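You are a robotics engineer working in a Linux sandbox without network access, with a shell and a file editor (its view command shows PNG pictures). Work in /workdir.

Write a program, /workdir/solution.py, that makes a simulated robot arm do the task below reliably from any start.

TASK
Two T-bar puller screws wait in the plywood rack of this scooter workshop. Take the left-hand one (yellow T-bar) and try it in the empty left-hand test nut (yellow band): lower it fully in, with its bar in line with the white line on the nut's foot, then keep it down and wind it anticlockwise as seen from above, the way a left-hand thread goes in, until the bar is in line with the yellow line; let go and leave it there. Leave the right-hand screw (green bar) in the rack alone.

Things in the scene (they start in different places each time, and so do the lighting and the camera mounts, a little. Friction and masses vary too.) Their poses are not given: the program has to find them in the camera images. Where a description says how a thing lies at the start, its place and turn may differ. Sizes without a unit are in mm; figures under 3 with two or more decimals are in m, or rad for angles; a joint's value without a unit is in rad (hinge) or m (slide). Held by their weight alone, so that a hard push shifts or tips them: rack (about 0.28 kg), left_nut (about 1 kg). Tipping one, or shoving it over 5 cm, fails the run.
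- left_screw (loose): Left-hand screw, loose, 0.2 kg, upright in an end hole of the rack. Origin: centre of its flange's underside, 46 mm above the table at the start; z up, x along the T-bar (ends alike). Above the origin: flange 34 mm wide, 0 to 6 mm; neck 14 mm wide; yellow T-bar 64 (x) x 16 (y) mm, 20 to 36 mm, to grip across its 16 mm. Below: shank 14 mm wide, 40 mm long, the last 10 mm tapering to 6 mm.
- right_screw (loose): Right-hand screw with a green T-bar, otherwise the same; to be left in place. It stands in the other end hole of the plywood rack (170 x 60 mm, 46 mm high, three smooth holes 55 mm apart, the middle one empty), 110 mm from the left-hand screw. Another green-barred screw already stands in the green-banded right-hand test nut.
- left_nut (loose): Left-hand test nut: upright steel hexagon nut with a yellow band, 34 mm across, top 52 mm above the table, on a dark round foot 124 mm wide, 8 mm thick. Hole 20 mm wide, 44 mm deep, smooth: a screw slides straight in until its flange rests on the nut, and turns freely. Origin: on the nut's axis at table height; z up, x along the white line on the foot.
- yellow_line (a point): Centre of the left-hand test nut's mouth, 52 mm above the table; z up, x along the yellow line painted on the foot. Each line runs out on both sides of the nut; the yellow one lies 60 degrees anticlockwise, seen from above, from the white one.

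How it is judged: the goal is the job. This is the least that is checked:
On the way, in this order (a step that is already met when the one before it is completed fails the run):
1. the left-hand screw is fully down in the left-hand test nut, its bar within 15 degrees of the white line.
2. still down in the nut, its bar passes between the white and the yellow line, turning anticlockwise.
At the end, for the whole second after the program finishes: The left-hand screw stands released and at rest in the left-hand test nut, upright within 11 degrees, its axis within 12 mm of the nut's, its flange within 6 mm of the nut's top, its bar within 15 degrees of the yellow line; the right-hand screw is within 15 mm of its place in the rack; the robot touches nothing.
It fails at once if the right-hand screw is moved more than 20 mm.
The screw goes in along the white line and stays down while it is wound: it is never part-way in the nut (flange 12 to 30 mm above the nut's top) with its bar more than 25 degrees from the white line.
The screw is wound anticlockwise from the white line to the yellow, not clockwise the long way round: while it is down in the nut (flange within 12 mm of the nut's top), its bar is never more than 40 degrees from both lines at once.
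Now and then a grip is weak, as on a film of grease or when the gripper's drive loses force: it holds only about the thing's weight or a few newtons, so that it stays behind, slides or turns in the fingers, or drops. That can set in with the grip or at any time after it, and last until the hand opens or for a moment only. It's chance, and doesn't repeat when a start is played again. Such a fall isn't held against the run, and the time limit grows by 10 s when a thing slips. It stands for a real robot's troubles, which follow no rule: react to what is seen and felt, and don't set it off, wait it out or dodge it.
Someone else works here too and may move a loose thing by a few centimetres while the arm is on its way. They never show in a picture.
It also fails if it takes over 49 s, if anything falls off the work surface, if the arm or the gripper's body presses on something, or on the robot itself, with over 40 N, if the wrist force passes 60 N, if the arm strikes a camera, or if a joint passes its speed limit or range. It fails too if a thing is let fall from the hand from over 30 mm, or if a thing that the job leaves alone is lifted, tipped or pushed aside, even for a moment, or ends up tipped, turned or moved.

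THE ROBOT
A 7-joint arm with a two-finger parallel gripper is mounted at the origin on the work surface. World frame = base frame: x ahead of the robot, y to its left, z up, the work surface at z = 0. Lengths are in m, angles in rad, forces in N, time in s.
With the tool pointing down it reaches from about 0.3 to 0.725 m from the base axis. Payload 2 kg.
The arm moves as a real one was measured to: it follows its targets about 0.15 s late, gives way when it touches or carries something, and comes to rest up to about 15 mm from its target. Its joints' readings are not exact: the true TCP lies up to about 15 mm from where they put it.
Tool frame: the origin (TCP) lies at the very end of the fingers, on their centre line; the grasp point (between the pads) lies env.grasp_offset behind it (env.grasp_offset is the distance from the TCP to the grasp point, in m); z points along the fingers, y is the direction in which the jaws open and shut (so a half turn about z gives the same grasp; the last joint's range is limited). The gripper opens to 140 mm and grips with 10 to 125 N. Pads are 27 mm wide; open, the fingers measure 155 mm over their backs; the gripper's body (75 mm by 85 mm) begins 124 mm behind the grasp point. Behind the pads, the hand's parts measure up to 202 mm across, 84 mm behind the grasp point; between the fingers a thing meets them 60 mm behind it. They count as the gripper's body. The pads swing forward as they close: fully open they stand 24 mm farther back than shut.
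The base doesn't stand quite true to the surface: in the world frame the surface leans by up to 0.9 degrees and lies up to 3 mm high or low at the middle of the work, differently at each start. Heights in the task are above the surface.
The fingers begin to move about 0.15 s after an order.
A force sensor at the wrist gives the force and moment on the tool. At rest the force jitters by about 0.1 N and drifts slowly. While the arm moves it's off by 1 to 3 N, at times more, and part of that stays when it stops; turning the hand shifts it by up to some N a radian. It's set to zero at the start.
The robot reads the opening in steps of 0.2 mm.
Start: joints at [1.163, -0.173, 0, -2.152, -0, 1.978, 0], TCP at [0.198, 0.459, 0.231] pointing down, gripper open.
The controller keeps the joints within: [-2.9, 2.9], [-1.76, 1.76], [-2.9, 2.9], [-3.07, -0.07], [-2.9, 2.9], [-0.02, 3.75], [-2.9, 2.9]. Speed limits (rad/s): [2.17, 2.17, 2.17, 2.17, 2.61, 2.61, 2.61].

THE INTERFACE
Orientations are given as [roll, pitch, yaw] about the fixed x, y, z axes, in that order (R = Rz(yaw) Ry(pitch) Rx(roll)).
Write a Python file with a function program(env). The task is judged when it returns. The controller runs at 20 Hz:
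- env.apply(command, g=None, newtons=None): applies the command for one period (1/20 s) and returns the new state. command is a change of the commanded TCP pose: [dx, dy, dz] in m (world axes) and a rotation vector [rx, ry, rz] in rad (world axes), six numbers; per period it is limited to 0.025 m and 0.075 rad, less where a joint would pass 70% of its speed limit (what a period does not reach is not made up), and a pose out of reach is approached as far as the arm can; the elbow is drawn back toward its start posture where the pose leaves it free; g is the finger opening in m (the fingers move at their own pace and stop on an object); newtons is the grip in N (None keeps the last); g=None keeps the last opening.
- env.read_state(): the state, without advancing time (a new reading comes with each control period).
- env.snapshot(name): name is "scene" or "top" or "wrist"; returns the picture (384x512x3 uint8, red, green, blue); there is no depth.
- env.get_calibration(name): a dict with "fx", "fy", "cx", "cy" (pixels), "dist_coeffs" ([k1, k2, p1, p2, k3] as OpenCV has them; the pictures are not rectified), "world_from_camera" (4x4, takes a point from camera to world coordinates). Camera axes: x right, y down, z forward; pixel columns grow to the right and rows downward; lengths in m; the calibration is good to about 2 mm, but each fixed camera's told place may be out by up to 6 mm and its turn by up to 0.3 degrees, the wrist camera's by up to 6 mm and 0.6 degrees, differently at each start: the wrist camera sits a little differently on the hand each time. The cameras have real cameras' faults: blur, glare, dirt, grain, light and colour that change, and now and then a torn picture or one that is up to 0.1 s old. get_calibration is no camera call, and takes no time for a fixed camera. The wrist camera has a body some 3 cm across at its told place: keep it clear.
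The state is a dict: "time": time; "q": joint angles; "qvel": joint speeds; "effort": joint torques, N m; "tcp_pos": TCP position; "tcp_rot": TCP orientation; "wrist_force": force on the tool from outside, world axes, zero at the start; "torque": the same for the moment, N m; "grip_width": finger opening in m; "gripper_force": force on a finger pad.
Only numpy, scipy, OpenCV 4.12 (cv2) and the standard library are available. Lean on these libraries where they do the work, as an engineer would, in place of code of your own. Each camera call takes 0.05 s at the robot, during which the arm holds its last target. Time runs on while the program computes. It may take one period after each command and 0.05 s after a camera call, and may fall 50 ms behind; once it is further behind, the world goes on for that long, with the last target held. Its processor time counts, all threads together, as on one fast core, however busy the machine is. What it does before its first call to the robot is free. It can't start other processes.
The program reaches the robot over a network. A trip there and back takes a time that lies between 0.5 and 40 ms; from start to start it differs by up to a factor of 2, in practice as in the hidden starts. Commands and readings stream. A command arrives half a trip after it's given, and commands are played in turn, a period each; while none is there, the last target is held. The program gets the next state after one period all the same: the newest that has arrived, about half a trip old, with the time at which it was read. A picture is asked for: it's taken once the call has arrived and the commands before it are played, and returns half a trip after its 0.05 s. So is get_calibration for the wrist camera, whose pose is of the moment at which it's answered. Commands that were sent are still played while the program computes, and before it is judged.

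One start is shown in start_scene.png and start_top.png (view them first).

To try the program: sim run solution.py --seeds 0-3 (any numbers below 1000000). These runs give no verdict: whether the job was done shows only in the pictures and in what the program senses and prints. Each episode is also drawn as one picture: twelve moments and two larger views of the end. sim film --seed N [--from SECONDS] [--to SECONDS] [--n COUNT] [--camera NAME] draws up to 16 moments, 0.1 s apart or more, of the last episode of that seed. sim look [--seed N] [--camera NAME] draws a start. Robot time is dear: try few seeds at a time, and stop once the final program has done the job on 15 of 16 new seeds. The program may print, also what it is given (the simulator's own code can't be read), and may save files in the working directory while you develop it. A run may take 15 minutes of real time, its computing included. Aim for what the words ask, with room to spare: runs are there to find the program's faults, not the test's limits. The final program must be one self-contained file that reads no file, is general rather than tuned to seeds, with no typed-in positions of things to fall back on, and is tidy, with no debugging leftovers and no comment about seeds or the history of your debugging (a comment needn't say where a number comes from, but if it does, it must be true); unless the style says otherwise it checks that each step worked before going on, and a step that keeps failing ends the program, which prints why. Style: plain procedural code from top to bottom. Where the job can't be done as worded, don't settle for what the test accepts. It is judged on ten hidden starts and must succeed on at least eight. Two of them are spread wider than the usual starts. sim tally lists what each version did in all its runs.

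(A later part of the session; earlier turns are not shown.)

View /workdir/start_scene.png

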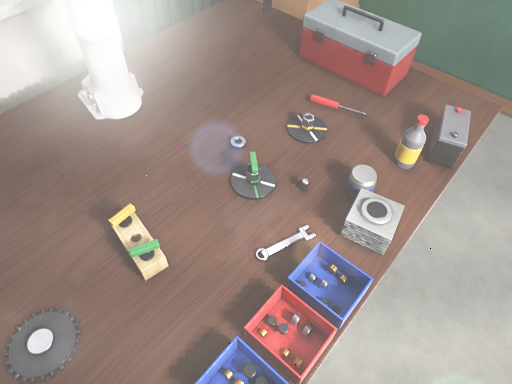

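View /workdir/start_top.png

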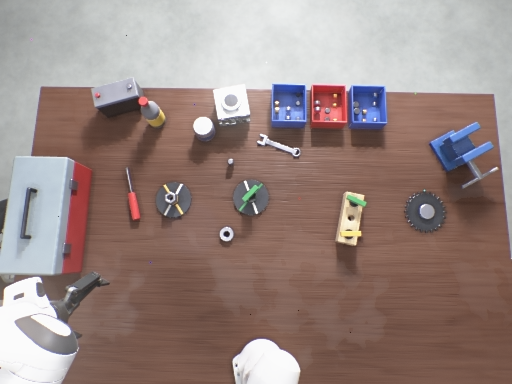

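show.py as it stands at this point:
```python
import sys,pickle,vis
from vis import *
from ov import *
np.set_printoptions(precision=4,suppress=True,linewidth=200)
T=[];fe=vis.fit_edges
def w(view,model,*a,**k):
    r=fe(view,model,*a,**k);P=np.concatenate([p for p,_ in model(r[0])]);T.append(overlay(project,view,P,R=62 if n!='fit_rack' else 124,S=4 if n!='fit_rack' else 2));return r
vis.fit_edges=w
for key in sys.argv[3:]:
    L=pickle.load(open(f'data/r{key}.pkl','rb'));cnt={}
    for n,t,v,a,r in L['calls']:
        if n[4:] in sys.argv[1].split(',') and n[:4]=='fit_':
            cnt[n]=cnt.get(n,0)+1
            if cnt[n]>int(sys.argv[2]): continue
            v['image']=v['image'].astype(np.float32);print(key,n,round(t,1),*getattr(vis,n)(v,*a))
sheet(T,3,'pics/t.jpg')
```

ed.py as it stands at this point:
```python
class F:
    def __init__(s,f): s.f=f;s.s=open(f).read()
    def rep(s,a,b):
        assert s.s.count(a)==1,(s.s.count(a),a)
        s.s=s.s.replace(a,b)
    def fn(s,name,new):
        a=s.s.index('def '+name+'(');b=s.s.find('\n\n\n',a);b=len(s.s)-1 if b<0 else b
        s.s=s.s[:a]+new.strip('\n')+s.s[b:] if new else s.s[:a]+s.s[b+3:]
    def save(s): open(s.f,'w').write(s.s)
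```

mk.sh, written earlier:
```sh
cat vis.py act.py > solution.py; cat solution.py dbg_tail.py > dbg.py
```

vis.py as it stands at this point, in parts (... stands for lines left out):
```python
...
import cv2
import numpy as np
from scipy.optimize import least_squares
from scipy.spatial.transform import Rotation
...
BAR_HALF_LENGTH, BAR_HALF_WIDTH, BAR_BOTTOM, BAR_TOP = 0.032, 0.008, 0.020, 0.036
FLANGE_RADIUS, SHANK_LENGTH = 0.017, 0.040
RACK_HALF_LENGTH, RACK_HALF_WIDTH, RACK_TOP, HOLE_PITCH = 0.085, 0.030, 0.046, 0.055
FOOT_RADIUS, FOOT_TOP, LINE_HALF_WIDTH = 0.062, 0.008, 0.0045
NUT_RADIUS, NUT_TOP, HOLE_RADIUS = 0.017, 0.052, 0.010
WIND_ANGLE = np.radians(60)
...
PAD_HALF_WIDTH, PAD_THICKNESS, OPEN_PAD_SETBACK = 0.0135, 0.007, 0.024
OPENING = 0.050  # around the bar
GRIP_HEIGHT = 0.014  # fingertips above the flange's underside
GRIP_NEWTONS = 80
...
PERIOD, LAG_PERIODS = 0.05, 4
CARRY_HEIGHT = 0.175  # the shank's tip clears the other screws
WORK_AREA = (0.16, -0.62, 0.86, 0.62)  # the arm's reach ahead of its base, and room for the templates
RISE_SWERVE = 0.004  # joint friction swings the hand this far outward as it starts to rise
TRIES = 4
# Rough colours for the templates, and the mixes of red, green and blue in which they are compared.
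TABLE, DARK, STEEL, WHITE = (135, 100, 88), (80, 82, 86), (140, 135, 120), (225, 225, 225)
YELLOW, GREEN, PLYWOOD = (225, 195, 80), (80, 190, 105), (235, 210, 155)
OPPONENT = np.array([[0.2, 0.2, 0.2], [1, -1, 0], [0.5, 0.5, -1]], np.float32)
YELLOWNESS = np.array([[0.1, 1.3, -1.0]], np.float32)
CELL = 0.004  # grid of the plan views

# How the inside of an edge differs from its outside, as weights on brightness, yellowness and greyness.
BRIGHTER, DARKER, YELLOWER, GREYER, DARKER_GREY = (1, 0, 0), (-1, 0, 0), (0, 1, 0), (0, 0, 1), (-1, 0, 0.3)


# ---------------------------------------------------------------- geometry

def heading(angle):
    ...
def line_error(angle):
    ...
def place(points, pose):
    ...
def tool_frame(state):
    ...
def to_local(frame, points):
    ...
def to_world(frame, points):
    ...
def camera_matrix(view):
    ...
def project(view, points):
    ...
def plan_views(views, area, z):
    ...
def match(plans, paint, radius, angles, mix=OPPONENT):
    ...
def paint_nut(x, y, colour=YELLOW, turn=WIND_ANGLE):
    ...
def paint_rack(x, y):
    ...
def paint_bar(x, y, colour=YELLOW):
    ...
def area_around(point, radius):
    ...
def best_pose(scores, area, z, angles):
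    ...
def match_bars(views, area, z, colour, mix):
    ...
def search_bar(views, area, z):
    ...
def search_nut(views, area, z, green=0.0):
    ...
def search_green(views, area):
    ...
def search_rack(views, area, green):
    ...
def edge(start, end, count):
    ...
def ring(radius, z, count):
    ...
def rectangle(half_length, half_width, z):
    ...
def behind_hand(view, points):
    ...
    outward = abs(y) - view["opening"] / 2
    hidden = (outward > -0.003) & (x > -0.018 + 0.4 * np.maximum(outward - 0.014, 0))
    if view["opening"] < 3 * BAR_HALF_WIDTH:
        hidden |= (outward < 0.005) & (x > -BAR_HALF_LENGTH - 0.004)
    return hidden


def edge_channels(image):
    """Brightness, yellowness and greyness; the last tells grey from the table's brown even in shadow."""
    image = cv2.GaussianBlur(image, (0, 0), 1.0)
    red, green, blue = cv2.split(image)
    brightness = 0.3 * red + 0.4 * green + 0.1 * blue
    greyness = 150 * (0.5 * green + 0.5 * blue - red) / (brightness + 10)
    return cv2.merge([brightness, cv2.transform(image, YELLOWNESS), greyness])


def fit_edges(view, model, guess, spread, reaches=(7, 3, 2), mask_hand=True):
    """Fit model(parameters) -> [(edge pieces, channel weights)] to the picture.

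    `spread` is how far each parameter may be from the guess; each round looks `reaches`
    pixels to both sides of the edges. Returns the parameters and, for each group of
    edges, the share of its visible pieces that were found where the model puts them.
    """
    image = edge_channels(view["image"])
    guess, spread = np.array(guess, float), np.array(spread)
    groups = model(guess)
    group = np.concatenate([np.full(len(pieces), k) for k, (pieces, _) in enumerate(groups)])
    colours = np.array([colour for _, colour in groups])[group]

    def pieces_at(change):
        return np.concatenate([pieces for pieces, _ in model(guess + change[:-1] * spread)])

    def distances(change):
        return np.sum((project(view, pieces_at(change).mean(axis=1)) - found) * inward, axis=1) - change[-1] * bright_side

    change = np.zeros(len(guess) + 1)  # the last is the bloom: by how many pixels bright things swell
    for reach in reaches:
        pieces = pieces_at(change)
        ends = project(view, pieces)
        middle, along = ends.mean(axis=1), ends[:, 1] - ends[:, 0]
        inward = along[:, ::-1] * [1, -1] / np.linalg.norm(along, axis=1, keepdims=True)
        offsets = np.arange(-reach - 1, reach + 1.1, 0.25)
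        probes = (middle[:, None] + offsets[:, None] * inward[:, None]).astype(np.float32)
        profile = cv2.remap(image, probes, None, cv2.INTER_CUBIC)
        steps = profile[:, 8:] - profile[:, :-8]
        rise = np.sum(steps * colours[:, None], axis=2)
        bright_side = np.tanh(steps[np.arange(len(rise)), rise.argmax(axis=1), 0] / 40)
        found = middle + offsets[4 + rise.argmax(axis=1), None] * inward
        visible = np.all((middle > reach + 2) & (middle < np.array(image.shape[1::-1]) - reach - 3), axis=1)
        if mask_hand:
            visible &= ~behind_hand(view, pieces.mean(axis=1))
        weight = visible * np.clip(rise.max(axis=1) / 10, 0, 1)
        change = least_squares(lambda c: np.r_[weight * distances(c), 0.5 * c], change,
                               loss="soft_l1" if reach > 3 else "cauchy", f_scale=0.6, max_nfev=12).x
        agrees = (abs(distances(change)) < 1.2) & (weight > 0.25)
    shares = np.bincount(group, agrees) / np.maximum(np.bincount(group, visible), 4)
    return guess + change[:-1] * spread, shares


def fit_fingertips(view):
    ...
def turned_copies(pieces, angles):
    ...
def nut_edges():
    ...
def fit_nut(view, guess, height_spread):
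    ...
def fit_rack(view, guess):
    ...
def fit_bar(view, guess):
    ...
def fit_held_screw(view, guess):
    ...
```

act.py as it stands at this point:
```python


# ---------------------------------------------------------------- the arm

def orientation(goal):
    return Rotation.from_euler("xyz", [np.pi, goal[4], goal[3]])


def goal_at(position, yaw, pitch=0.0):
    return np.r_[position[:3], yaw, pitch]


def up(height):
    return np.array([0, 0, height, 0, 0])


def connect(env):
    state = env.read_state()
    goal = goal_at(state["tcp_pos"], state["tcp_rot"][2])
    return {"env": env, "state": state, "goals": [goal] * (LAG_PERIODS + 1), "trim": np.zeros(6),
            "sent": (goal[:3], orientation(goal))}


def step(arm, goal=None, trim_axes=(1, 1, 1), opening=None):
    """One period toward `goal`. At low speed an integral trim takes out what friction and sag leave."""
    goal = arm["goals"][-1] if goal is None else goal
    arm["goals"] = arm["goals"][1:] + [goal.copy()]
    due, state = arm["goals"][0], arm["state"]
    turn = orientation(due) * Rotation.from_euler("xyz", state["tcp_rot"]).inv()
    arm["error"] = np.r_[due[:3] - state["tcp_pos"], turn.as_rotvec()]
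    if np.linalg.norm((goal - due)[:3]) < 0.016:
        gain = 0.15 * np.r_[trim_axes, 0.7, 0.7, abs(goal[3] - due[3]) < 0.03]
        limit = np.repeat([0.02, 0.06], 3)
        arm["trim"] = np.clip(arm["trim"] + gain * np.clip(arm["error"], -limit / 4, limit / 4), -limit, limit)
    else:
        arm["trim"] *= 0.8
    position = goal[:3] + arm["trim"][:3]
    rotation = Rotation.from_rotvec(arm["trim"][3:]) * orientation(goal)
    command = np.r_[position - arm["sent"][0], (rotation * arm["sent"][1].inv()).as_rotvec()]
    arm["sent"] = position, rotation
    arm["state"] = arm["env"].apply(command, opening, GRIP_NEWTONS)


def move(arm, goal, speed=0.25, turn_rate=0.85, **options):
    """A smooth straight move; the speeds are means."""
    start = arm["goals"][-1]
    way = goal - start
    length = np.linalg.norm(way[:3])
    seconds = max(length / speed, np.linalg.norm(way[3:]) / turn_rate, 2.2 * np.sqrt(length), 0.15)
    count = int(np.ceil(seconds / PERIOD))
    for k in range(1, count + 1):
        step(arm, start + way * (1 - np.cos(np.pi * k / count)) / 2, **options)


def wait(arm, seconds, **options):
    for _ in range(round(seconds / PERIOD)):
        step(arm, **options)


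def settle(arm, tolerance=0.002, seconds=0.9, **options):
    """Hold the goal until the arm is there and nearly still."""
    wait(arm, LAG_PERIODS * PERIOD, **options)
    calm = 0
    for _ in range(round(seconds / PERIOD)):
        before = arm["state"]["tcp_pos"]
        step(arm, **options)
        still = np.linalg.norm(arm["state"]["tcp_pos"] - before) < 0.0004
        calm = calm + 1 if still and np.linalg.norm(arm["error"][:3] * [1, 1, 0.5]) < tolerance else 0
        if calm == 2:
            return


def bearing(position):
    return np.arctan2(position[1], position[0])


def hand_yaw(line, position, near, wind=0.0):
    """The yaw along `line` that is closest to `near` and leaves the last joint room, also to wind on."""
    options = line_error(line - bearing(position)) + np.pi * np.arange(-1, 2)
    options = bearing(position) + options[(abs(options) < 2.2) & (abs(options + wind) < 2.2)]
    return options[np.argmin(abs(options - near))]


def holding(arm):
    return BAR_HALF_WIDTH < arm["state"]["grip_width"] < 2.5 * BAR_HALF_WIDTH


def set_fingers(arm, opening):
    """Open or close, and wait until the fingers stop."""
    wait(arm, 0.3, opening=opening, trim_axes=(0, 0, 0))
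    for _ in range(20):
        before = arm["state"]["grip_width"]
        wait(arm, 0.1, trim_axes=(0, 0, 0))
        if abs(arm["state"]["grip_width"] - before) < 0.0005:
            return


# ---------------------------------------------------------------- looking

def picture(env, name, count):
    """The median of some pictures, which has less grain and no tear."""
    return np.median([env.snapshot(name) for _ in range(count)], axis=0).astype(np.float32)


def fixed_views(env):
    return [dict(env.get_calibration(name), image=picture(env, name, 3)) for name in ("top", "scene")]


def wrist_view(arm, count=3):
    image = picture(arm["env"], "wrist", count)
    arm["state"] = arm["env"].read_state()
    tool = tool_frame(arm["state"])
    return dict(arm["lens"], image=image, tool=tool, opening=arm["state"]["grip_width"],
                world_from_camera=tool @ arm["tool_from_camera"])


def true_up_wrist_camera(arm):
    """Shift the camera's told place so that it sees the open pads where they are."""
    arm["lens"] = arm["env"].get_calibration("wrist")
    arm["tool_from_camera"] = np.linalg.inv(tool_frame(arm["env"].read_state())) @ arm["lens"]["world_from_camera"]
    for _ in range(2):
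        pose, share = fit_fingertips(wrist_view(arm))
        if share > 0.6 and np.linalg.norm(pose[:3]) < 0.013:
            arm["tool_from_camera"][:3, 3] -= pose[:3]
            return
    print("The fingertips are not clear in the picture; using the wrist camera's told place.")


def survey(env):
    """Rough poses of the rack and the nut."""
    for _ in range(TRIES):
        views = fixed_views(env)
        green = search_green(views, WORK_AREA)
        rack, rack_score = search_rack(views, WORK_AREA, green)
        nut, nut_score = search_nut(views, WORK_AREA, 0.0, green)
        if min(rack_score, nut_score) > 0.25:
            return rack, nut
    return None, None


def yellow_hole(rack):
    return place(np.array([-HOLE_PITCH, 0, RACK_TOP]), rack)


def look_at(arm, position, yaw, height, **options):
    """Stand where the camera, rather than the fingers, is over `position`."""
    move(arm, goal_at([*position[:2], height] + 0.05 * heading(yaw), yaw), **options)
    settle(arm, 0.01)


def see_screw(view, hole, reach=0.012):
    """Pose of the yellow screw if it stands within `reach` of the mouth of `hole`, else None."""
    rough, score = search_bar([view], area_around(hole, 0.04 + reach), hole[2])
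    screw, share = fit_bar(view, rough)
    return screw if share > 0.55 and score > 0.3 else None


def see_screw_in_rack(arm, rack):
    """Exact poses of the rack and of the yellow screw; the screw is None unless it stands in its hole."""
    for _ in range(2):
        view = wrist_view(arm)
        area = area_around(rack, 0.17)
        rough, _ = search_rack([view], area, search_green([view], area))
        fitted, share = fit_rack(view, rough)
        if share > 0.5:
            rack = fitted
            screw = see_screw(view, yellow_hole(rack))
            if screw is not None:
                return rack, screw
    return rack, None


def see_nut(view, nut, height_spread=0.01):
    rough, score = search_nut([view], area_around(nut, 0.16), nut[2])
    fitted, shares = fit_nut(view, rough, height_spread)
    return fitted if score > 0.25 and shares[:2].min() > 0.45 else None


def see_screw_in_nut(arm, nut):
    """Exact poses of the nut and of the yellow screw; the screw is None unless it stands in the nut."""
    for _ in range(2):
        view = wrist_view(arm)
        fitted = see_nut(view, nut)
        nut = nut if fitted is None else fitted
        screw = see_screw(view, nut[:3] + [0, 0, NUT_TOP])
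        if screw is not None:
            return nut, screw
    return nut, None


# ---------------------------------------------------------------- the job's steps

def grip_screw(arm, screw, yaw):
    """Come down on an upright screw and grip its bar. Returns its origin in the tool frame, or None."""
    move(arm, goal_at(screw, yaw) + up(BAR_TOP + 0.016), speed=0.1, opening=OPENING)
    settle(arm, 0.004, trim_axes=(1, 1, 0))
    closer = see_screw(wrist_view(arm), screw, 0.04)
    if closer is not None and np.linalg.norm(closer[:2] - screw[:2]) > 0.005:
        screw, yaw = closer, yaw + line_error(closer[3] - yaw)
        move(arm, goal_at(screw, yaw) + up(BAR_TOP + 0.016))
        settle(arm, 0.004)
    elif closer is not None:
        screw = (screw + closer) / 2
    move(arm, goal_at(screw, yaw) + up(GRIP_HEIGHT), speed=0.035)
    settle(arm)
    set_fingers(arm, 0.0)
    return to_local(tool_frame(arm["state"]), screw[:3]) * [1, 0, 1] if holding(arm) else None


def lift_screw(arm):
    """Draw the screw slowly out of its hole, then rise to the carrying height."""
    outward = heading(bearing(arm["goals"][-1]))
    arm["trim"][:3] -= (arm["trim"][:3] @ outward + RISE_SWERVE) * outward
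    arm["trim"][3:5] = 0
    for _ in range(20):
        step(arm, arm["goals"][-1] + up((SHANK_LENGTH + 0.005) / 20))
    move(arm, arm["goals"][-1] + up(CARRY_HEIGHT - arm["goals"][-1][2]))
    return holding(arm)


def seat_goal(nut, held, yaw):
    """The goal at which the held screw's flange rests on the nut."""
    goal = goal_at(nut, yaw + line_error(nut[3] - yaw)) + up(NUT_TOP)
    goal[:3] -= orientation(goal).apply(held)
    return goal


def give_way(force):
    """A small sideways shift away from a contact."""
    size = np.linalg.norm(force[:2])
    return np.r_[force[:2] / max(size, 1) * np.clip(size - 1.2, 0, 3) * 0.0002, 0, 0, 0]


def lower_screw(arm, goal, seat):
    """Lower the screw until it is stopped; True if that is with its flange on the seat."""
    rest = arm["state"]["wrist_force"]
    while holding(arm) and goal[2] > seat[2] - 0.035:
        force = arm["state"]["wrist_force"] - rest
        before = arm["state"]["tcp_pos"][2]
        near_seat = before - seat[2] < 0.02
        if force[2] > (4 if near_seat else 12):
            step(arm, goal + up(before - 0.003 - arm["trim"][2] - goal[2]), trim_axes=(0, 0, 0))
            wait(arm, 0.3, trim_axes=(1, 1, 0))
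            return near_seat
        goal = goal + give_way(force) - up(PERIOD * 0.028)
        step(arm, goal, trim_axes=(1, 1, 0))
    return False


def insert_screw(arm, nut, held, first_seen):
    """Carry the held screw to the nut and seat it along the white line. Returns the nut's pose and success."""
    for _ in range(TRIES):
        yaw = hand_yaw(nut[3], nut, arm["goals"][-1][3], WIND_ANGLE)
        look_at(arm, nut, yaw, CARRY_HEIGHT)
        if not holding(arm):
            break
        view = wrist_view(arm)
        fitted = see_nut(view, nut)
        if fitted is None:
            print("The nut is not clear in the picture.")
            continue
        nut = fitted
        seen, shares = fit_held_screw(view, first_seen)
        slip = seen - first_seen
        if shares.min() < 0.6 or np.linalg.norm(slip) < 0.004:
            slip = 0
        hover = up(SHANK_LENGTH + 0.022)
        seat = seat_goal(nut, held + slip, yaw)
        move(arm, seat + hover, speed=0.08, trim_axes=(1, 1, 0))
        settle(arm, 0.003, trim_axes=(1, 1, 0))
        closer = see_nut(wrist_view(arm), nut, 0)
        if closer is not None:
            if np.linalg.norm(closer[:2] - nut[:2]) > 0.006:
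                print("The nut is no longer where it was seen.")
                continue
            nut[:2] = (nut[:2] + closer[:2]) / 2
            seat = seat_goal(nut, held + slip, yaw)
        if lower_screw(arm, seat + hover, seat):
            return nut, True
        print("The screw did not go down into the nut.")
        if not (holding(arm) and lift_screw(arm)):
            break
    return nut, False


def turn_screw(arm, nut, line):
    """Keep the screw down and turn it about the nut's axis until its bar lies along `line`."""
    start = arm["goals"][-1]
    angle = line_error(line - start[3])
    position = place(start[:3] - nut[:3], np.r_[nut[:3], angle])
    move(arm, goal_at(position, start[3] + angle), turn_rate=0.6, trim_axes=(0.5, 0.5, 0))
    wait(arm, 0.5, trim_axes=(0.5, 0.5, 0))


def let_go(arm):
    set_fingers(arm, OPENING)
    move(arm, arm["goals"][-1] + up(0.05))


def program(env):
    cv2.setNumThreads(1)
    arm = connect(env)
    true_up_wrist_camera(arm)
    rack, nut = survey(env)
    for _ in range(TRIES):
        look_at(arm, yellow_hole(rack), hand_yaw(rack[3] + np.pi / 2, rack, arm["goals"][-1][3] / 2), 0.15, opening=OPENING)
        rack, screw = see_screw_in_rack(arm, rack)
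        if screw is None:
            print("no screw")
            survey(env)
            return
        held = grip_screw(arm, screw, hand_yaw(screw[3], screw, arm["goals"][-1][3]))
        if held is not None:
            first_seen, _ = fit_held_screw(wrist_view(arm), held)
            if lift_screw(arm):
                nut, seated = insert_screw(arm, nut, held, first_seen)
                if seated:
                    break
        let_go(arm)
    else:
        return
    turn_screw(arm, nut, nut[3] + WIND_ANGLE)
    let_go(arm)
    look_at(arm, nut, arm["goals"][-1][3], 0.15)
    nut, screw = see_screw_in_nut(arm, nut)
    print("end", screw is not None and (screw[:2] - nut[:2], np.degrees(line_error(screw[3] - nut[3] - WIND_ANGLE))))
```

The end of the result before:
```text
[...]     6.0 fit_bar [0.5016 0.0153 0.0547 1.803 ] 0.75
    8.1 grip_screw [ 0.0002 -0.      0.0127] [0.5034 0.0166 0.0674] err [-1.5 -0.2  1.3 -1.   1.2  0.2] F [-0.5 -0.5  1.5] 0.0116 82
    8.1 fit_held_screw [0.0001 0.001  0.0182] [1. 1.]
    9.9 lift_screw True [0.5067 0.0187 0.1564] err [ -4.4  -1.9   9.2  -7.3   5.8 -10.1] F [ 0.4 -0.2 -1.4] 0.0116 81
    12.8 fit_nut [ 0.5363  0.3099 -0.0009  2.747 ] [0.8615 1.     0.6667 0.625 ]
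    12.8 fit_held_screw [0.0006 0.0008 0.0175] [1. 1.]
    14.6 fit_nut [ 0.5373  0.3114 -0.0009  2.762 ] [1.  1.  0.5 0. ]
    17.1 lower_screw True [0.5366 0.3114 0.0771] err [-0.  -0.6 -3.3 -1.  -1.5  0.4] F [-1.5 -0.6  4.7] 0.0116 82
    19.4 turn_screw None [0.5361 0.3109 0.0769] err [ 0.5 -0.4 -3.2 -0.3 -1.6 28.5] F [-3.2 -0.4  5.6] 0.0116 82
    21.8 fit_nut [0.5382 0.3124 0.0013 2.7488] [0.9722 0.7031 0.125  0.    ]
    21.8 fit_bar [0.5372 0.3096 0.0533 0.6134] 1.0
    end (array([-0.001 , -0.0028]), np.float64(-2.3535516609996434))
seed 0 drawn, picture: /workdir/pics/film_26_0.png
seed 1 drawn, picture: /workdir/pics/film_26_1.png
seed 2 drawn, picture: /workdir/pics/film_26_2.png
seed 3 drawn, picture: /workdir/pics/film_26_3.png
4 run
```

```bash
cd /workdir; sed -i 's/R=62 if/R=82 if/; s/S=4 if/S=3 if/' show.py; python3 show.py held_screw 3 36501 36508 76238
python3 - <<'E'
import pickle,numpy as np
np.set_printoptions(precision=2,suppress=True,linewidth=200)
L=pickle.load(open('/workdir/data/r36508.pkl','rb'))
for i,(c,g,s) in enumerate(L['s']):
    if (9.8<s['time']<12.6) and i%2: print(round(s['time'],2),s['tcp_pos']*1e3,s['wrist_force'],s['torque'],round(s['grip_width'],4),round(s['gripper_force']))
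E
```

View /workdir/pics/t.jpg

```text
36501 fit_held_screw 9.3 [-0.012   0.0017 -0.0071] [0.6364 1.    ]
36501 fit_held_screw 13.6 [-0.0004  0.0012  0.0154] [1. 1.]
36501 fit_held_screw 20.9 [-0.0002  0.0012  0.0161] [1. 1.]
36508 fit_held_screw 9.9 [0.0009 0.0009 0.0139] [0.9545 1.    ]
36508 fit_held_screw 14.6 [-0.0054  0.0005 -0.0001] [0.8636 1.    ]
36508 fit_held_screw 20.6 [-0.0002  0.0004  0.0058] [0.7727 1.    ]
76238 fit_held_screw 8.1 [0.0001 0.001  0.0182] [1. 1.]
76238 fit_held_screw 12.8 [0.0006 0.0008 0.0175] [1. 1.]
9.86 [ 642.05 -303.04   63.7 ] [-0.22  0.21  1.27] [0.   0.04 0.01] 0.0124 80
10.19 [ 642.15 -303.05   63.73] [ 0.22 -0.11 -0.36] [-0.09 -0.16 -0.01] 0.0145 33
10.29 [ 642.11 -303.12   63.69] [ 0.47  0.53 -0.58] [ 0.1  -0.24  0.  ] 0.0145 33
10.39 [ 641.99 -303.69   64.06] [ 0.    0.38 -2.51] [-0.04 -0.05  0.  ] 0.0145 32
10.49 [ 642.09 -304.71   66.14] [-0.28 -0.39 -3.12] [-0.11 -0.03 -0.  ] 0.0145 32
10.59 [ 642.02 -304.3    71.25] [-0.03 -0.22 -2.56] [-0.1  -0.04  0.  ] 0.0145 32
10.69 [ 641.67 -302.64   78.44] [ 0.66  0.43 -2.1 ] [-0.06 -0.05  0.  ] 0.0145 32
10.79 [ 640.85 -300.91   85.79] [-0.04 -0.02 -2.06] [-0.03 -0.06 -0.01] 0.0145 32
10.89 [ 639.65 -299.89   92.1 ] [ 0.07 -0.06 -1.53] [-0.1  -0.03 -0.01] 0.0145 32
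10.99 [ 638.31 -299.61   97.14] [ 0.42  0.03 -2.15] [-0.05 -0.03  0.01] 0.0145 32
11.09 [ 637.38 -299.66  101.41] [-0.37  0.31 -2.24] [-0.04 -0.02  0.  ] 0.0145 32
11.19 [ 637.38 -300.18  105.59] [-0.16 -0.01 -2.1 ] [-0.05 -0.04 -0.  ] 0.0145 32
11.29 [ 638.09 -300.92  109.81] [-0.1   0.23 -1.98] [-0.06 -0.06  0.  ] 0.0145 32
11.39 [ 638.87 -301.54  114.23] [-0.53 -0.19 -3.23] [-0.05 -0.05  0.  ] 0.0145 32
11.49 [ 640.65 -302.07  121.77] [-0.33 -0.01 -3.76] [-0.07 -0.06 -0.01] 0.0145 32
11.59 [ 642.96 -302.22  134.2 ] [ 0.56  0.14 -3.6 ] [-0.07 -0.09 -0.02] 0.0145 32
11.69 [ 644.33 -302.04  150.44] [ 0.02 -0.06 -2.48] [-0.06 -0.07  0.01] 0.0145 32
11.79 [ 644.43 -301.51  165.38] [ 0.02  0.19 -0.52] [-0.06 -0.05  0.  ] 0.0145 32
11.89 [ 643.75 -300.93  173.16] [ 0.01 -0.12 -0.67] [-0.04 -0.04 -0.  ] 0.0145 32
11.99 [ 642.29 -300.3   173.51] [ 0.06 -0.17 -2.39] [-0.09 -0.05 -0.  ] 0.0145 32
12.09 [ 640.81 -299.37  173.06] [-0.02 -0.03 -2.48] [-0.09 -0.04  0.01] 0.0145 32
12.19 [ 640.26 -297.85  172.76] [ 0.15 -0.23 -2.  ] [-0.13 -0.03  0.02] 0.0145 32
12.29 [ 639.51 -295.04  172.26] [ 0.53 -1.04 -2.46] [-0.23 -0.11  0.02] 0.0145 32
12.39 [ 636.51 -288.87  172.15] [ 0.49 -0.67 -2.29] [-0.21 -0.13  0.01] 0.0145 32
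12.49 [ 631.18 -279.23  173.11] [ 0.71 -1.19 -2.26] [-0.12 -0.13  0.01] 0.0145 32
12.59 [ 624.1  -268.13  173.89] [ 0.12 -0.48 -2.24] [-0.07 -0.13  0.01] 0.0145 32
```

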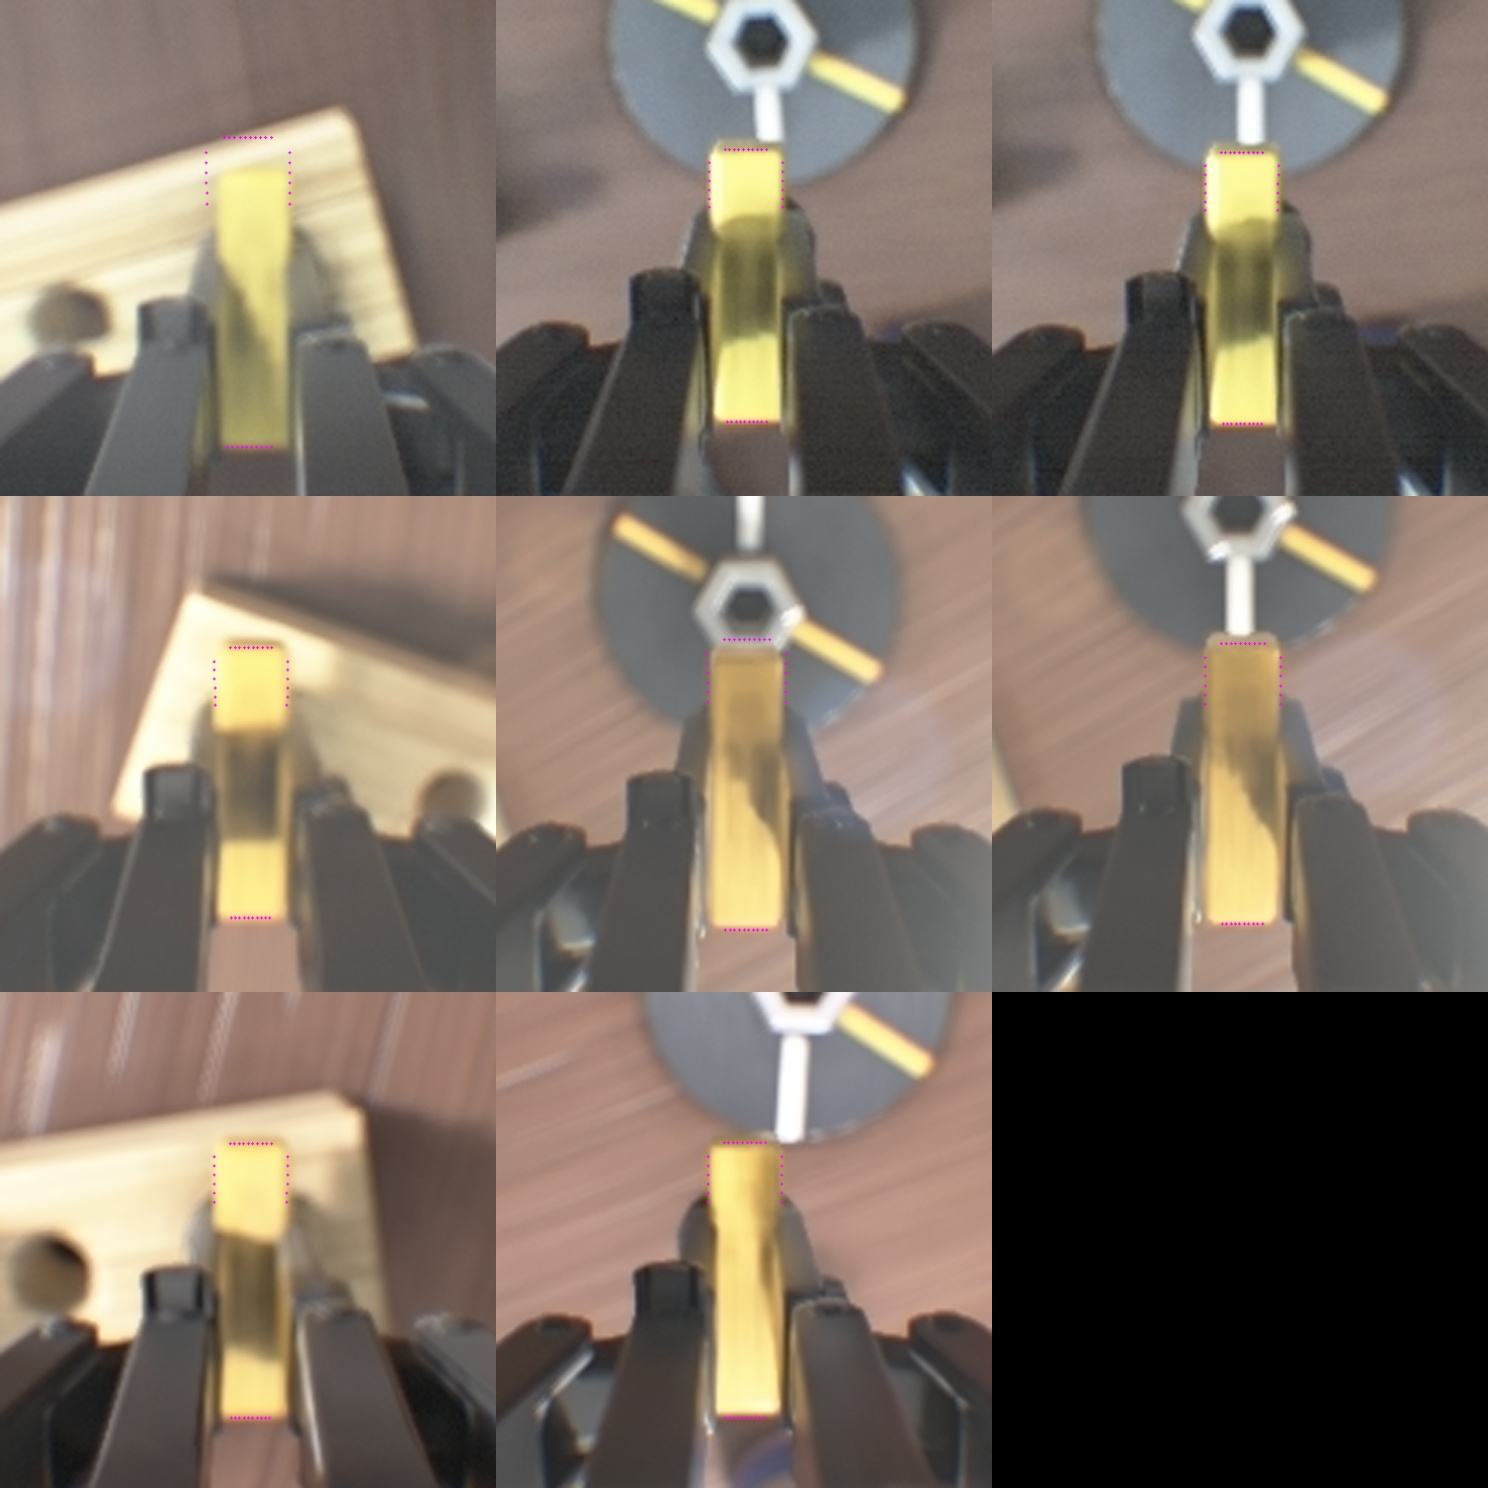

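```bash
cd /workdir; python3 - <<'E'
from ed import F
v=F('vis.py')
v.fn('edge_channels','''
def edge_channels(image):
    """Brightness, yellowness, and two tints that don't change in shadow: grey against brown, yellow against grey."""
    image = cv2.GaussianBlur(image, (0, 0), 1.0)
    red, green, blue = cv2.split(image)
    brightness = 0.3 * red + 0.4 * green + 0.1 * blue
    scale = 150 / (brightness + 10)
    return cv2.merge([brightness, cv2.transform(image, YELLOWNESS),
                      scale * ((green + blue) / 2 - red), scale * (green - blue)])
''')
a=v.s.index("# How the inside");b=v.s.index("\n\n\n",a)
v.s=v.s[:a]+'''# How the inside of an edge differs from its outside, as weights on the edge channels.
BRIGHTER, DARKER, YELLOWER = (1, 0, 0, 0), (-1, 0, 0, 0), (0, 1, 0, 0)
GREYER, DARKER_GREY, YELLOW_TINTED = (0, 0, 1, 0), (-1, 0, 0.3, 0), (0, 0.5, 0, 0.6)'''+v.s[b:]
v.save()
a=F('act.py')
a.rep("hole, reach=0.012)","hole, reach=0.008)")
a.rep("0.04 + reach","0.044 + reach")
a.rep("if share > 0.55 and score > 0.3 else None","if share > 0.5 and score > 0.25 and np.linalg.norm(screw[:2] - hole[:2]) < reach else None")
a.rep("before - 0.003 - arm","before - 0.001 - arm")
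a.rep("wait(arm, 0.3, trim_axes=(1, 1, 0))","wait(arm, 0.4, trim_axes=(0, 0, 0))")
a.s=a.s.replace("(0.5, 0.5, 0)","(0, 0, 0)")
a.rep('''        seen, shares = fit_held_screw(view, first_seen)
        slip = seen - first_seen
        if shares.min() < 0.6 or np.linalg.norm(slip) < 0.004:
            slip = 0
''','''        seen, shares = fit_held_screw(view, held)
        slip = (seen - held) * [1, 0, 1]
        if shares.min() < 0.7 or slip[2] < -0.003 or np.linalg.norm(slip * [2, 0, 1]) < 0.008:
            slip = 0
''')
a.rep("def insert_screw(arm, nut, held, first_seen)","def insert_screw(arm, nut, held)")
a.rep("            first_seen, _ = fit_held_screw(wrist_view(arm), held)\n","")
a.rep(", first_seen)",")")
a.save()
E
python3 show.py held_screw 3 36501 36508 76238 99165; sh mk.sh; sim run dbg.py --seeds 4-15 > o.txt; grep -v 'search_\|drawn\|printed\|lift_screw True' o.txt | sed 's/(forces.*limit)//'
```

```text
36501 fit_held_screw 9.3 [-0.012   0.0017 -0.0071] [0.6364 1.    ]
36501 fit_held_screw 13.6 [-0.0004  0.0012  0.0154] [1. 1.]
36501 fit_held_screw 20.9 [-0.0002  0.0012  0.0161] [1. 1.]
36508 fit_held_screw 9.9 [0.0009 0.0009 0.0139] [0.9545 1.    ]
36508 fit_held_screw 14.6 [-0.0054  0.0005 -0.0001] [0.8636 1.    ]
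36508 fit_held_screw 20.6 [-0.0002  0.0004  0.0058] [0.7727 1.    ]
76238 fit_held_screw 8.1 [0.0001 0.001  0.0182] [1. 1.]
76238 fit_held_screw 12.8 [0.0006 0.0008 0.0175] [1. 1.]
99165 fit_held_screw 9.0 [-0.005   0.0005  0.0101] [0.6818 1.    ]
99165 fit_held_screw 12.8 [-0.0038  0.0007  0.0089] [0.9091 1.    ]
seed 4: ran (24.6 s, 0.98 s of it while the program computed)
  peaks : {'wrist_N': 8.34, 'joint_speed': 0.62}
    log 62982
    0.0 fit_fingertips [-0.0026 -0.001   0.0044 -0.0046] 1.0
    5.5 fit_rack [ 0.624  -0.1759  0.0104  2.7901] 0.8864
    5.5 fit_bar [ 0.6747 -0.1945  0.0564  1.5781] 0.8182
    7.4 fit_bar [ 0.673  -0.1942  0.0564  1.5813] 0.8409
    9.5 grip_screw [ 0.0004 -0.      0.013 ] [ 0.6752 -0.1947  0.0695] err [-1.4  0.4  1.   0.9  2.5  1. ] F [-0.3 -0.1  0.3] 0.0124 80
    13.9 fit_nut [0.4918 0.0989 0.0018 2.7683] [0.9825 1.     0.8889 1.    ]
    13.9 fit_held_screw [0.0005 0.0005 0.0128] [0.9091 1.    ]
    15.4 fit_nut [0.4915 0.1009 0.0018 2.7828] [1.   1.   0.75 0.  ]
    18.3 lower_screw True [0.4918 0.101  0.0739] err [-0.5 -0.9 -1.7 -3.4  1.9  2.3] F [-0.8 -0.2  3.3] 0.0124 80
    20.5 turn_screw None [0.4921 0.1    0.074 ] err [-0.8 -0.4 -1.8  2.9  3.7 10.3] F [-5.1  0.9  6. ] 0.0124 80
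    23.0 fit_nut [0.4924 0.1018 0.0036 2.7737] [1.     0.7969 0.25   0.    ]
    23.0 fit_bar [0.4932 0.0989 0.0556 0.6798] 0.9773
    end (array([ 0.0008, -0.0029]), np.float64(0.026989230276001676))
seed 5: ran (22.91 s, 0.84 s of it while the program computed)
  peaks : {'wrist_N': 6.47, 'joint_speed': 0.35}
    log 31407
    0.0 fit_fingertips [-0.005  -0.0027  0.0025  0.0015] 0.975
    3.7 fit_rack [0.498  0.3358 0.0089 2.9329] 0.8636
    3.7 fit_bar [0.5512 0.3231 0.0549 1.2715] 1.0
    5.2 fit_bar [0.5512 0.3214 0.0549 1.2774] 0.8182
    7.3 grip_screw [-0.0024 -0.      0.0133] [0.5536 0.3239 0.0683] err [-2.4 -1.6  0.5 -5.4  9.4 -0.1] F [ 0.9  0.1 -0.8] 0.0125 79
    11.8 fit_nut [ 0.5254 -0.1582 -0.0019  2.6056] [1.     1.     0.8333 0.875 ]
    11.8 fit_held_screw [-0.0015  0.0003  0.0105] [0.9091 1.    ]
    13.6 fit_nut [ 0.5255 -0.1579 -0.0019  2.6166] [1.   1.   0.25 0.  ]
    16.6 lower_screw True [ 0.5273 -0.1595  0.0671] err [ 0.3  0.3 -1.5  0.2 -0.9  0.8] F [-2.1  0.4  5.7] 0.0125 80
    18.8 turn_screw None [ 0.5283 -0.1572  0.067 ] err [-0.8  0.4 -1.5  1.3 -0.1 23.9] F [-3.1  0.5  4.3] 0.0125 80
    21.3 fit_nut [ 0.5259 -0.1581  0.0007  2.6064] [0.9722 0.7812 0.1667 0.    ]
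    21.3 fit_bar [ 0.5279 -0.159   0.0527  0.491 ] 0.8636
    end (array([ 0.002 , -0.0009]), np.float64(-1.1995254502190733))
seed 6: ran (24.54 s, 0.96 s of it while the program computed)
  peaks : {'wrist_N': 7.07, 'joint_speed': 0.62}
    log 72440
    0.0 fit_fingertips [-0.0007 -0.003  -0.0056  0.0011] 0.825
    3.5 fit_rack [0.4575 0.3215 0.0115 0.432 ] 0.7727
    3.5 fit_bar [0.407  0.2979 0.0575 1.7709] 0.9545
    5.2 fit_bar [0.4069 0.2956 0.0575 1.7624] 0.8864
    8.2 grip_screw [-0.0017 -0.      0.0154] [0.4092 0.2989 0.073 ] err [-2.3 -2.1 -1.5 -6.8  7.4 -1.1] F [-0.8  0.3 -1.7] 0.0121 81
    13.3 fit_nut [ 0.6223 -0.2661  0.0001  2.9553] [0.7903 1.     0.8333 1.    ]
    13.3 fit_held_screw [-0.0003  0.0004  0.0202] [1. 1.]
    15.3 fit_nut [ 0.623  -0.2646  0.0001  2.9586] [0.7674 0.9062 0.5    0.    ]
    18.1 lower_screw True [ 0.6249 -0.2658  0.0769] err [-0.5  0.1 -1.7  0.8  0.8  0.1] F [-0.6  0.1  4.9] 0.0121 81
    20.4 turn_screw None [ 0.625  -0.2647  0.0772] err [-1.2  0.7 -2.   0.2  1.5 27.7] F [-3.8  1.9  5.7] 0.0121 81
    22.9 fit_nut [ 0.624  -0.2637  0.0015  2.9565] [0.8194 0.7656 0.2917 0.    ]
    22.9 fit_bar [ 0.6249 -0.2652  0.0535  0.8546] 0.9545
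    end (array([ 0.0009, -0.0016]), np.float64(-0.4297156956855157))
seed 7: ran (24.08 s, 0.94 s of it while the program computed)
  peaks : {'wrist_N': 6.94, 'joint_speed': 0.43}
    log 54597
    0.0 fit_fingertips [-0.0007  0.0002 -0.0022 -0.0029] 0.9125
    3.8 fit_rack [0.5733 0.3293 0.0141 0.0831] 0.8636
    3.8 fit_bar [0.5174 0.3234 0.0601 2.0422] 0.8636
    5.7 fit_bar [0.5166 0.3216 0.0601 2.0594] 0.8182
    8.7 grip_screw [-0.0005 -0.      0.0139] [0.5195 0.3243 0.074 ] err [-2.5 -1.8  0.1 -5.3  8.1 -0.1] F [-0.3  0.1 -2. ] 0.0121 81
    13.1 fit_nut [ 0.5933 -0.0843  0.0011  0.4046] [0.8548 1.     0.625  0.75  ]
    13.1 fit_held_screw [-0.0006  0.0002  0.0113] [0.9091 0.8   ]
    15.0 fit_nut [ 0.5919 -0.0837  0.0011  0.4235] [0.9302 1.     0.6    0.    ]
    17.8 lower_screw True [ 0.5925 -0.0844  0.0752] err [ 0.5  0.6 -1.7  0.2 -4.8  1. ] F [-3.9 -0.7  5.6] 0.0121 82
    20.1 turn_screw None [ 0.5927 -0.0854  0.0752] err [-0.1  1.8 -1.8  0.6  0.3 28.8] F [-3.5 -0.8  5.3] 0.0121 82
    22.4 fit_nut [ 0.5922 -0.082   0.0036  0.4068] [0.9583 0.7969 0.1667 0.    ]
    22.4 fit_bar [ 0.5931 -0.0842  0.0556  1.441 ] 0.9773
    end (array([ 0.0009, -0.0021]), np.float64(-0.7424096552374447))
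seed 8: ran (25.04 s, 1.01 s of it while the program computed)
  peaks : {'wrist_N': 5.98, 'joint_speed': 0.68}; upsets: ['left_nut was moved 16 mm at 13.2 s']
    log 52863
    0.0 fit_fingertips [ 0.0003  0.0006 -0.002   0.0086] 0.9125
    4.9 fit_rack [ 0.5979 -0.1019  0.0055  3.2372] 0.8864
    4.9 fit_bar [ 0.6522 -0.0967  0.0515  1.4699] 0.9545
    7.0 fit_bar [ 0.6517 -0.0972  0.0515  1.477 ] 0.7727
    10.0 grip_screw [-0.0002 -0.      0.0146] [ 0.6525 -0.0968  0.0661] err [-1.2 -0.  -1.1  0.2  5.  -0. ] F [ 0.1 -0.  -1.4] 0.0124 80
    14.3 fit_nut [ 0.4967  0.2565 -0.0014  2.9999] [0.9508 1.     0.9167 1.    ]
    14.3 fit_held_screw [-0.0049  0.0006  0.0037] [1. 1.]
    16.1 fit_nut [ 0.4965  0.2564 -0.0014  3.0105] [0.9767 1.     0.5    0.    ]
    19.1 lower_screw True [0.4975 0.2572 0.0712] err [-0.6 -0.8 -1.5 -2.   2.5  2. ] F [-1.   0.7  2.8] 0.0124 80
    21.3 turn_screw None [0.4977 0.2573 0.0712] err [-0.9 -0.7 -1.6 -2.1  3.1  8.1] F [-2.8 -0.1  2.5] 0.0124 80
    23.4 fit_nut [0.4953 0.2576 0.0015 2.9974] [0.9306 0.7656 0.25   0.    ]
    23.4 fit_bar [0.4974 0.256  0.0535 0.8956] 0.8409
    end (array([ 0.0021, -0.0016]), np.float64(-0.42447534525738795))
seed 9: ran (24.96 s, 0.92 s of it while the program computed)
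  peaks : {'wrist_N': 5.99, 'joint_speed': 0.52}; upsets: ['left_nut was moved 22 mm at 6.8 s']
    log 57895
    0.0 fit_fingertips [-0.0012 -0.0036 -0.0015  0.0002] 1.0
    4.2 fit_rack [0.5785 0.1398 0.004  3.462 ] 0.8409
    4.2 fit_bar [0.6307 0.1569 0.05   2.054 ] 1.0
    6.2 fit_bar [0.6337 0.1493 0.05   2.0581] 0.7273
    9.6 grip_screw [-0.0005  0.      0.0149] [0.6324 0.1491 0.0649] err [ 1.   0.1 -1.2 -0.3  0.3  1.4] F [ 0.3  0.2 -1.1] 0.0122 80
    13.7 fit_nut [ 0.6095 -0.0381  0.0016  0.5177] [0.8125 1.     0.8333 1.    ]
    13.7 fit_held_screw [0.0078 0.0007 0.0141] [0.9545 1.    ]
    15.9 fit_nut [ 0.6098 -0.0373  0.0016  0.5252] [0.9744 1.     0.     0.    ]
    18.9 lower_screw True [ 0.6045 -0.0415  0.0715] err [-1.6  0.  -1.2  0.3  5.1  1. ] F [-1.1 -0.2  4.3] 0.0122 81
    21.2 turn_screw None [ 0.6121 -0.0451  0.0717] err [-2.4 -0.4 -1.3 -0.4  1.2 25.9] F [-2.1  0.4  2.3] 0.0122 81
    23.3 fit_nut [ 0.6103 -0.0375  0.0049  0.5156] [0.8472 0.7969 0.375  0.    ]
    23.3 fit_bar [ 0.6135 -0.0369  0.0569  1.5442] 0.9545
    end (array([0.0031, 0.0006]), np.float64(-1.0640968149850114))
seed 10: ran (23.02 s, 0.97 s of it while the program computed)
  peaks : {'wrist_N': 8.07, 'joint_speed': 0.35}
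    log 75880
    0.0 fit_fingertips [ 0.0019  0.0028  0.0033 -0.0046] 1.0
    4.0 fit_rack [0.5345 0.264  0.0084 2.8226] 0.8864
    4.0 fit_bar [0.5862 0.2461 0.0544 0.9731] 1.0
    5.6 fit_bar [0.5854 0.2454 0.0544 0.9539] 0.8864
    8.5 grip_screw [-0.0034 -0.      0.014 ] [0.589  0.2475 0.0684] err [-3.3 -1.8 -0.3 -4.7 11.  -0.3] F [-0.1 -0.2  0.7] 0.0124 80
    12.2 fit_nut [ 0.4732 -0.0731  0.0018  0.4292] [1.    1.    0.875 1.   ]
    12.2 fit_held_screw [-0.005   0.0003  0.0073] [0.8636 1.    ]
    13.8 fit_nut [ 0.4727 -0.0734  0.0018  0.4444] [1. 1. 1. 0.]
    16.9 lower_screw True [ 0.4766 -0.0716  0.0719] err [-0.5 -0.2 -1.7 -0.1  1.9 -0.8] F [-1.5  0.5  4.6] 0.0124 80
    19.1 turn_screw None [ 0.477  -0.0689  0.072 ] err [-3.8 -0.9 -1.8 -1.2  2.2 -3.3] F [-3.5 -0.2  6.3] 0.0124 80
    21.4 fit_nut [ 0.4761 -0.0713  0.0052  0.4352] [0.9722 0.8125 0.3333 0.    ]
    21.4 fit_bar [ 0.4784 -0.072   0.0572  1.4846] 0.8409
    end (array([ 0.0023, -0.0007]), np.float64(0.12376465970188955))
seed 11: ran (25.38 s, 0.93 s of it while the program computed)
  peaks : {'wrist_N': 5.67, 'joint_speed': 0.68}
    log 32382
    0.0 fit_fingertips [ 0.0037 -0.0033  0.0028  0.0037] 1.0
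    4.9 fit_rack [ 0.4226 -0.314   0.0067  5.6738] 0.8636
    4.9 fit_bar [ 0.3766 -0.2821  0.0527  1.0906] 0.9773
    6.7 fit_bar [ 0.3761 -0.2827  0.0527  1.095 ] 0.8636
    8.8 grip_screw [ 0.0005 -0.      0.0127] [ 0.3779 -0.2837  0.0655] err [-1.5  1.3  1.3  1.6  1.9  0.1] F [-0.   0.   0.9] 0.0119 82
    14.0 fit_nut [ 0.5776  0.3476 -0.0031  2.7076] [0.8923 1.     0.625  0.5417]
    14.0 fit_held_screw [0.0006 0.001  0.0157] [0.9545 1.    ]
    16.3 fit_nut [ 0.5762  0.3465 -0.0031  2.721 ] [0.9302 1.     0.2    0.    ]
    19.1 lower_screw True [0.5774 0.348  0.0722] err [-0.9 -0.8 -1.6  0.1 -0.9 -0. ] F [-1.5 -0.8  4.6] 0.0119 82
    21.4 turn_screw None [0.5758 0.3498 0.0722] err [ 0.7 -3.  -1.6 -2.3 -1.2 -0.7] F [-0.8 -1.3  2.4] 0.0119 82
    23.8 fit_nut [ 0.5764  0.3479 -0.0022  2.7075] [0.9722 0.75   0.125  0.    ]
    23.8 fit_bar [0.5756 0.3483 0.0498 0.6052] 0.9091
    end (array([-0.0007,  0.0004]), np.float64(-0.4545990871557113))
seed 12: ran (38.21 s, 1.12 s of it while the program computed)
  peaks : {'wrist_N': 13.43, 'joint_speed': 0.42}
    log 55690
    0.0 fit_fingertips [-0.0024 -0.0005 -0.0034  0.0015] 1.0
    4.0 fit_rack [0.5379 0.1791 0.0028 3.0876] 0.8864
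    4.0 fit_bar [0.5916 0.1757 0.0488 1.4953] 1.0
    6.0 fit_bar [0.59   0.1685 0.0488 1.4983] 0.7955
    9.0 grip_screw [-0.0011 -0.      0.013 ] [0.5927 0.1694 0.0618] err [-2.7 -0.9  0.9 -2.   7.1  0.7] F [-0.3  0.1 -0.9] 0.0129 79
    13.6 fit_nut [0.6354 0.0354 0.002  2.6839] [0.8594 1.     0.5417 0.6667]
    13.6 fit_held_screw [ 0.0035  0.0005 -0.0002] [0.6364 1.    ]
    15.2 fit_nut [0.6379 0.0359 0.002  2.6953] [0.9286 1.     0.     0.    ]
    17.2 lower_screw False [0.637  0.0353 0.1088] err [-0.  -0.2 -2.2 -1.3  4.7 -5.5] F [-1.   0.2  3.6] 0.0129 80
    The screw did not go down into the nut.
    20.0 fit_nut [0.6356 0.035  0.0021 2.6905] [0.9375 1.     0.4583 0.5833]
    20.0 fit_held_screw [0.006  0.0007 0.0042] [0.8636 1.    ]
    22.0 fit_nut [0.6362 0.0364 0.0021 2.7072] [1.  1.  0.5 0. ]
    24.1 lower_screw False [0.6367 0.0353 0.1088] err [-0.3 -0.1 -2.8  0.2  6.8  0.4] F [-0.8  0.3  2.3] 0.0129 80
    The screw did not go down into the nut.
    26.8 fit_nut [0.6354 0.0348 0.0018 2.6911] [0.8438 1.     0.5833 0.75  ]
    26.8 fit_held_screw [0.0061 0.0006 0.0051] [0.8636 1.    ]
    28.8 fit_nut [0.6363 0.0362 0.0018 2.7023] [0.9535 1.     0.     0.    ]
    31.8 lower_screw True [0.6333 0.0381 0.0692] err [-2.6  0.6 -1.4 -2.7  6.   1.8] F [-2.8  0.8  5.4] 0.0129 80
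    34.1 turn_screw None [0.6345 0.0313 0.0692] err [-3.9  1.4 -1.4  0.3  7.  24.8] F [-3.3  0.3  3. ] 0.0129 80
    36.6 fit_nut [0.6409 0.0348 0.0051 2.6984] [0.9167 0.7969 0.1667 0.    ]
    36.6 fit_bar [0.6395 0.0328 0.0571 0.5798] 0.9773
    end (array([-0.0014, -0.002 ]), np.float64(-1.3869518059569783))
seed 13: ran (24.16 s, 0.97 s of it while the program computed)
  peaks : {'wrist_N': 6.84, 'joint_speed': 0.4}; upsets: ['left_nut was moved 32 mm at 11.2 s']
    log 36038
    0.0 fit_fingertips [-0.0009 -0.0044 -0.0023  0.0027] 1.0
    4.4 fit_rack [0.6192 0.2505 0.009  3.1609] 0.8636
    4.4 fit_bar [0.6739 0.2513 0.055  1.6079] 0.9773
    6.2 fit_bar [0.6731 0.2515 0.055  1.6117] 0.9318
    8.4 grip_screw [-0.0009 -0.      0.0135] [0.6751 0.2523 0.0685] err [-1.6 -0.9  0.5 -3.3  7.8 -0. ] F [ 0.1 -0.1 -0.3] 0.0122 80
    13.0 fit_nut [ 0.4921 -0.1018 -0.0003  2.5541] [0.9524 1.     0.875  1.    ]
    13.0 fit_held_screw [-0.001   0.001   0.0104] [1. 1.]
    14.9 fit_nut [ 0.4921 -0.1004 -0.0003  2.5708] [1. 1. 1. 0.]
    17.8 lower_screw True [ 0.4926 -0.1027  0.072 ] err [ 0.3  1.1 -1.5  3.8 -1.   6.5] F [-1.4  0.8  3.2] 0.0122 81
    20.1 turn_screw None [ 0.4938 -0.1012  0.072 ] err [-0.9  0.6 -1.5 -1.1  2.6  7. ] F [-0.3  0.3  0.1] 0.0122 80
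    22.5 fit_nut [ 0.4916 -0.1012  0.0023  2.5622] [1.     0.7812 0.1667 0.    ]
    22.5 fit_bar [ 0.4947 -0.1018  0.0543  0.4606] 1.0
    end (array([ 0.0031, -0.0006]), np.float64(-0.4165298557164458))
seed 14: ran (24.58 s, 1.02 s of it while the program computed)
  peaks : {'wrist_N': 5.66, 'joint_speed': 0.63}
    log 99373
    0.0 fit_fingertips [ 0.0016 -0.0024 -0.0001 -0.0009] 1.0
    4.7 fit_rack [ 0.4852 -0.0807  0.0019  3.4601] 0.8636
    4.7 fit_bar [ 0.5365 -0.0636  0.0479  2.01  ] 1.0
    6.7 fit_bar [ 0.5352 -0.0641  0.0479  2.0145] 0.9318
    8.8 grip_screw [-0.0001 -0.      0.0119] [ 0.5375 -0.063   0.0598] err [-1.6 -0.8  2.1 -4.   1.9  0.5] F [-0.3 -0.4  0.9] 0.0129 80
    13.3 fit_nut [0.5863 0.191  0.0016 0.2734] [0.8594 1.     0.7083 0.7917]
    13.3 fit_held_screw [0.0033 0.001  0.0174] [0.9091 1.    ]
    15.2 fit_nut [0.5862 0.1926 0.0016 0.2727] [0.9302 1.     0.25   0.    ]
    18.5 lower_screw True [0.5835 0.1918 0.0661] err [-0.4 -0.8 -1.7 -2.6  2.   2.5] F [-0.8 -0.3  3.4] 0.0129 80
    20.8 turn_screw None [0.5839 0.1914 0.066 ] err [ 1.5 -2.7 -1.6 -1.2  3.1 12.9] F [-0.5 -0.2  1. ] 0.0129 80
    22.9 fit_nut [0.5861 0.1944 0.0036 0.2729] [0.9028 0.8125 0.0417 0.    ]
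    22.9 fit_bar [0.5851 0.1912 0.0556 1.322 ] 0.9318
    end (array([-0.001 , -0.0032]), np.float64(0.11017708379530676))
seed 15: ran (23.34 s, 0.96 s of it while the program computed)
  peaks : {'wrist_N': 6.28, 'joint_speed': 0.67}
    log 54067
    0.0 fit_fingertips [-0.0009  0.0045 -0.0033  0.0001] 1.0
    4.6 fit_rack [ 0.4865 -0.1197 -0.0015  2.9803] 0.8409
    4.6 fit_bar [ 0.5396 -0.1294  0.0445  1.3206] 1.0
    6.5 fit_bar [ 0.5386 -0.131   0.0445  1.3173] 1.0
    8.6 grip_screw [-0.0028 -0.      0.0115] [ 0.5416 -0.1281  0.0559] err [-2.5 -1.8  2.5 -6.7  6.7 -0.3] F [-0.2  0.3 -1.8] 0.013 79
    12.9 fit_nut [0.5967 0.1772 0.0003 2.9662] [0.9048 1.     0.7917 0.8333]
    12.9 fit_held_screw [-0.0022  0.0008  0.0061] [0.8636 1.    ]
    14.4 fit_nut [0.597  0.1796 0.0003 2.9705] [1.   1.   1.   0.25]
    17.4 lower_screw True [0.5982 0.179  0.0663] err [-1.  -0.2 -1.5 -0.7 -0.5  0.5] F [-3.2 -1.   5.1] 0.013 80
    19.7 turn_screw None [0.5978 0.1831 0.0663] err [-1.2 -4.2 -1.6 -2.5  3.3 31.6] F [-2.5 -0.2  1.9] 0.013 80
    21.7 fit_nut [0.5967 0.1822 0.0063 2.9688] [0.9167 0.7969 0.0833 0.    ]
    21.7 fit_bar [0.597  0.181  0.0583 0.8463] 0.9545
    end (array([ 0.0003, -0.0013]), np.float64(-1.6155737701171473))
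12 run
```

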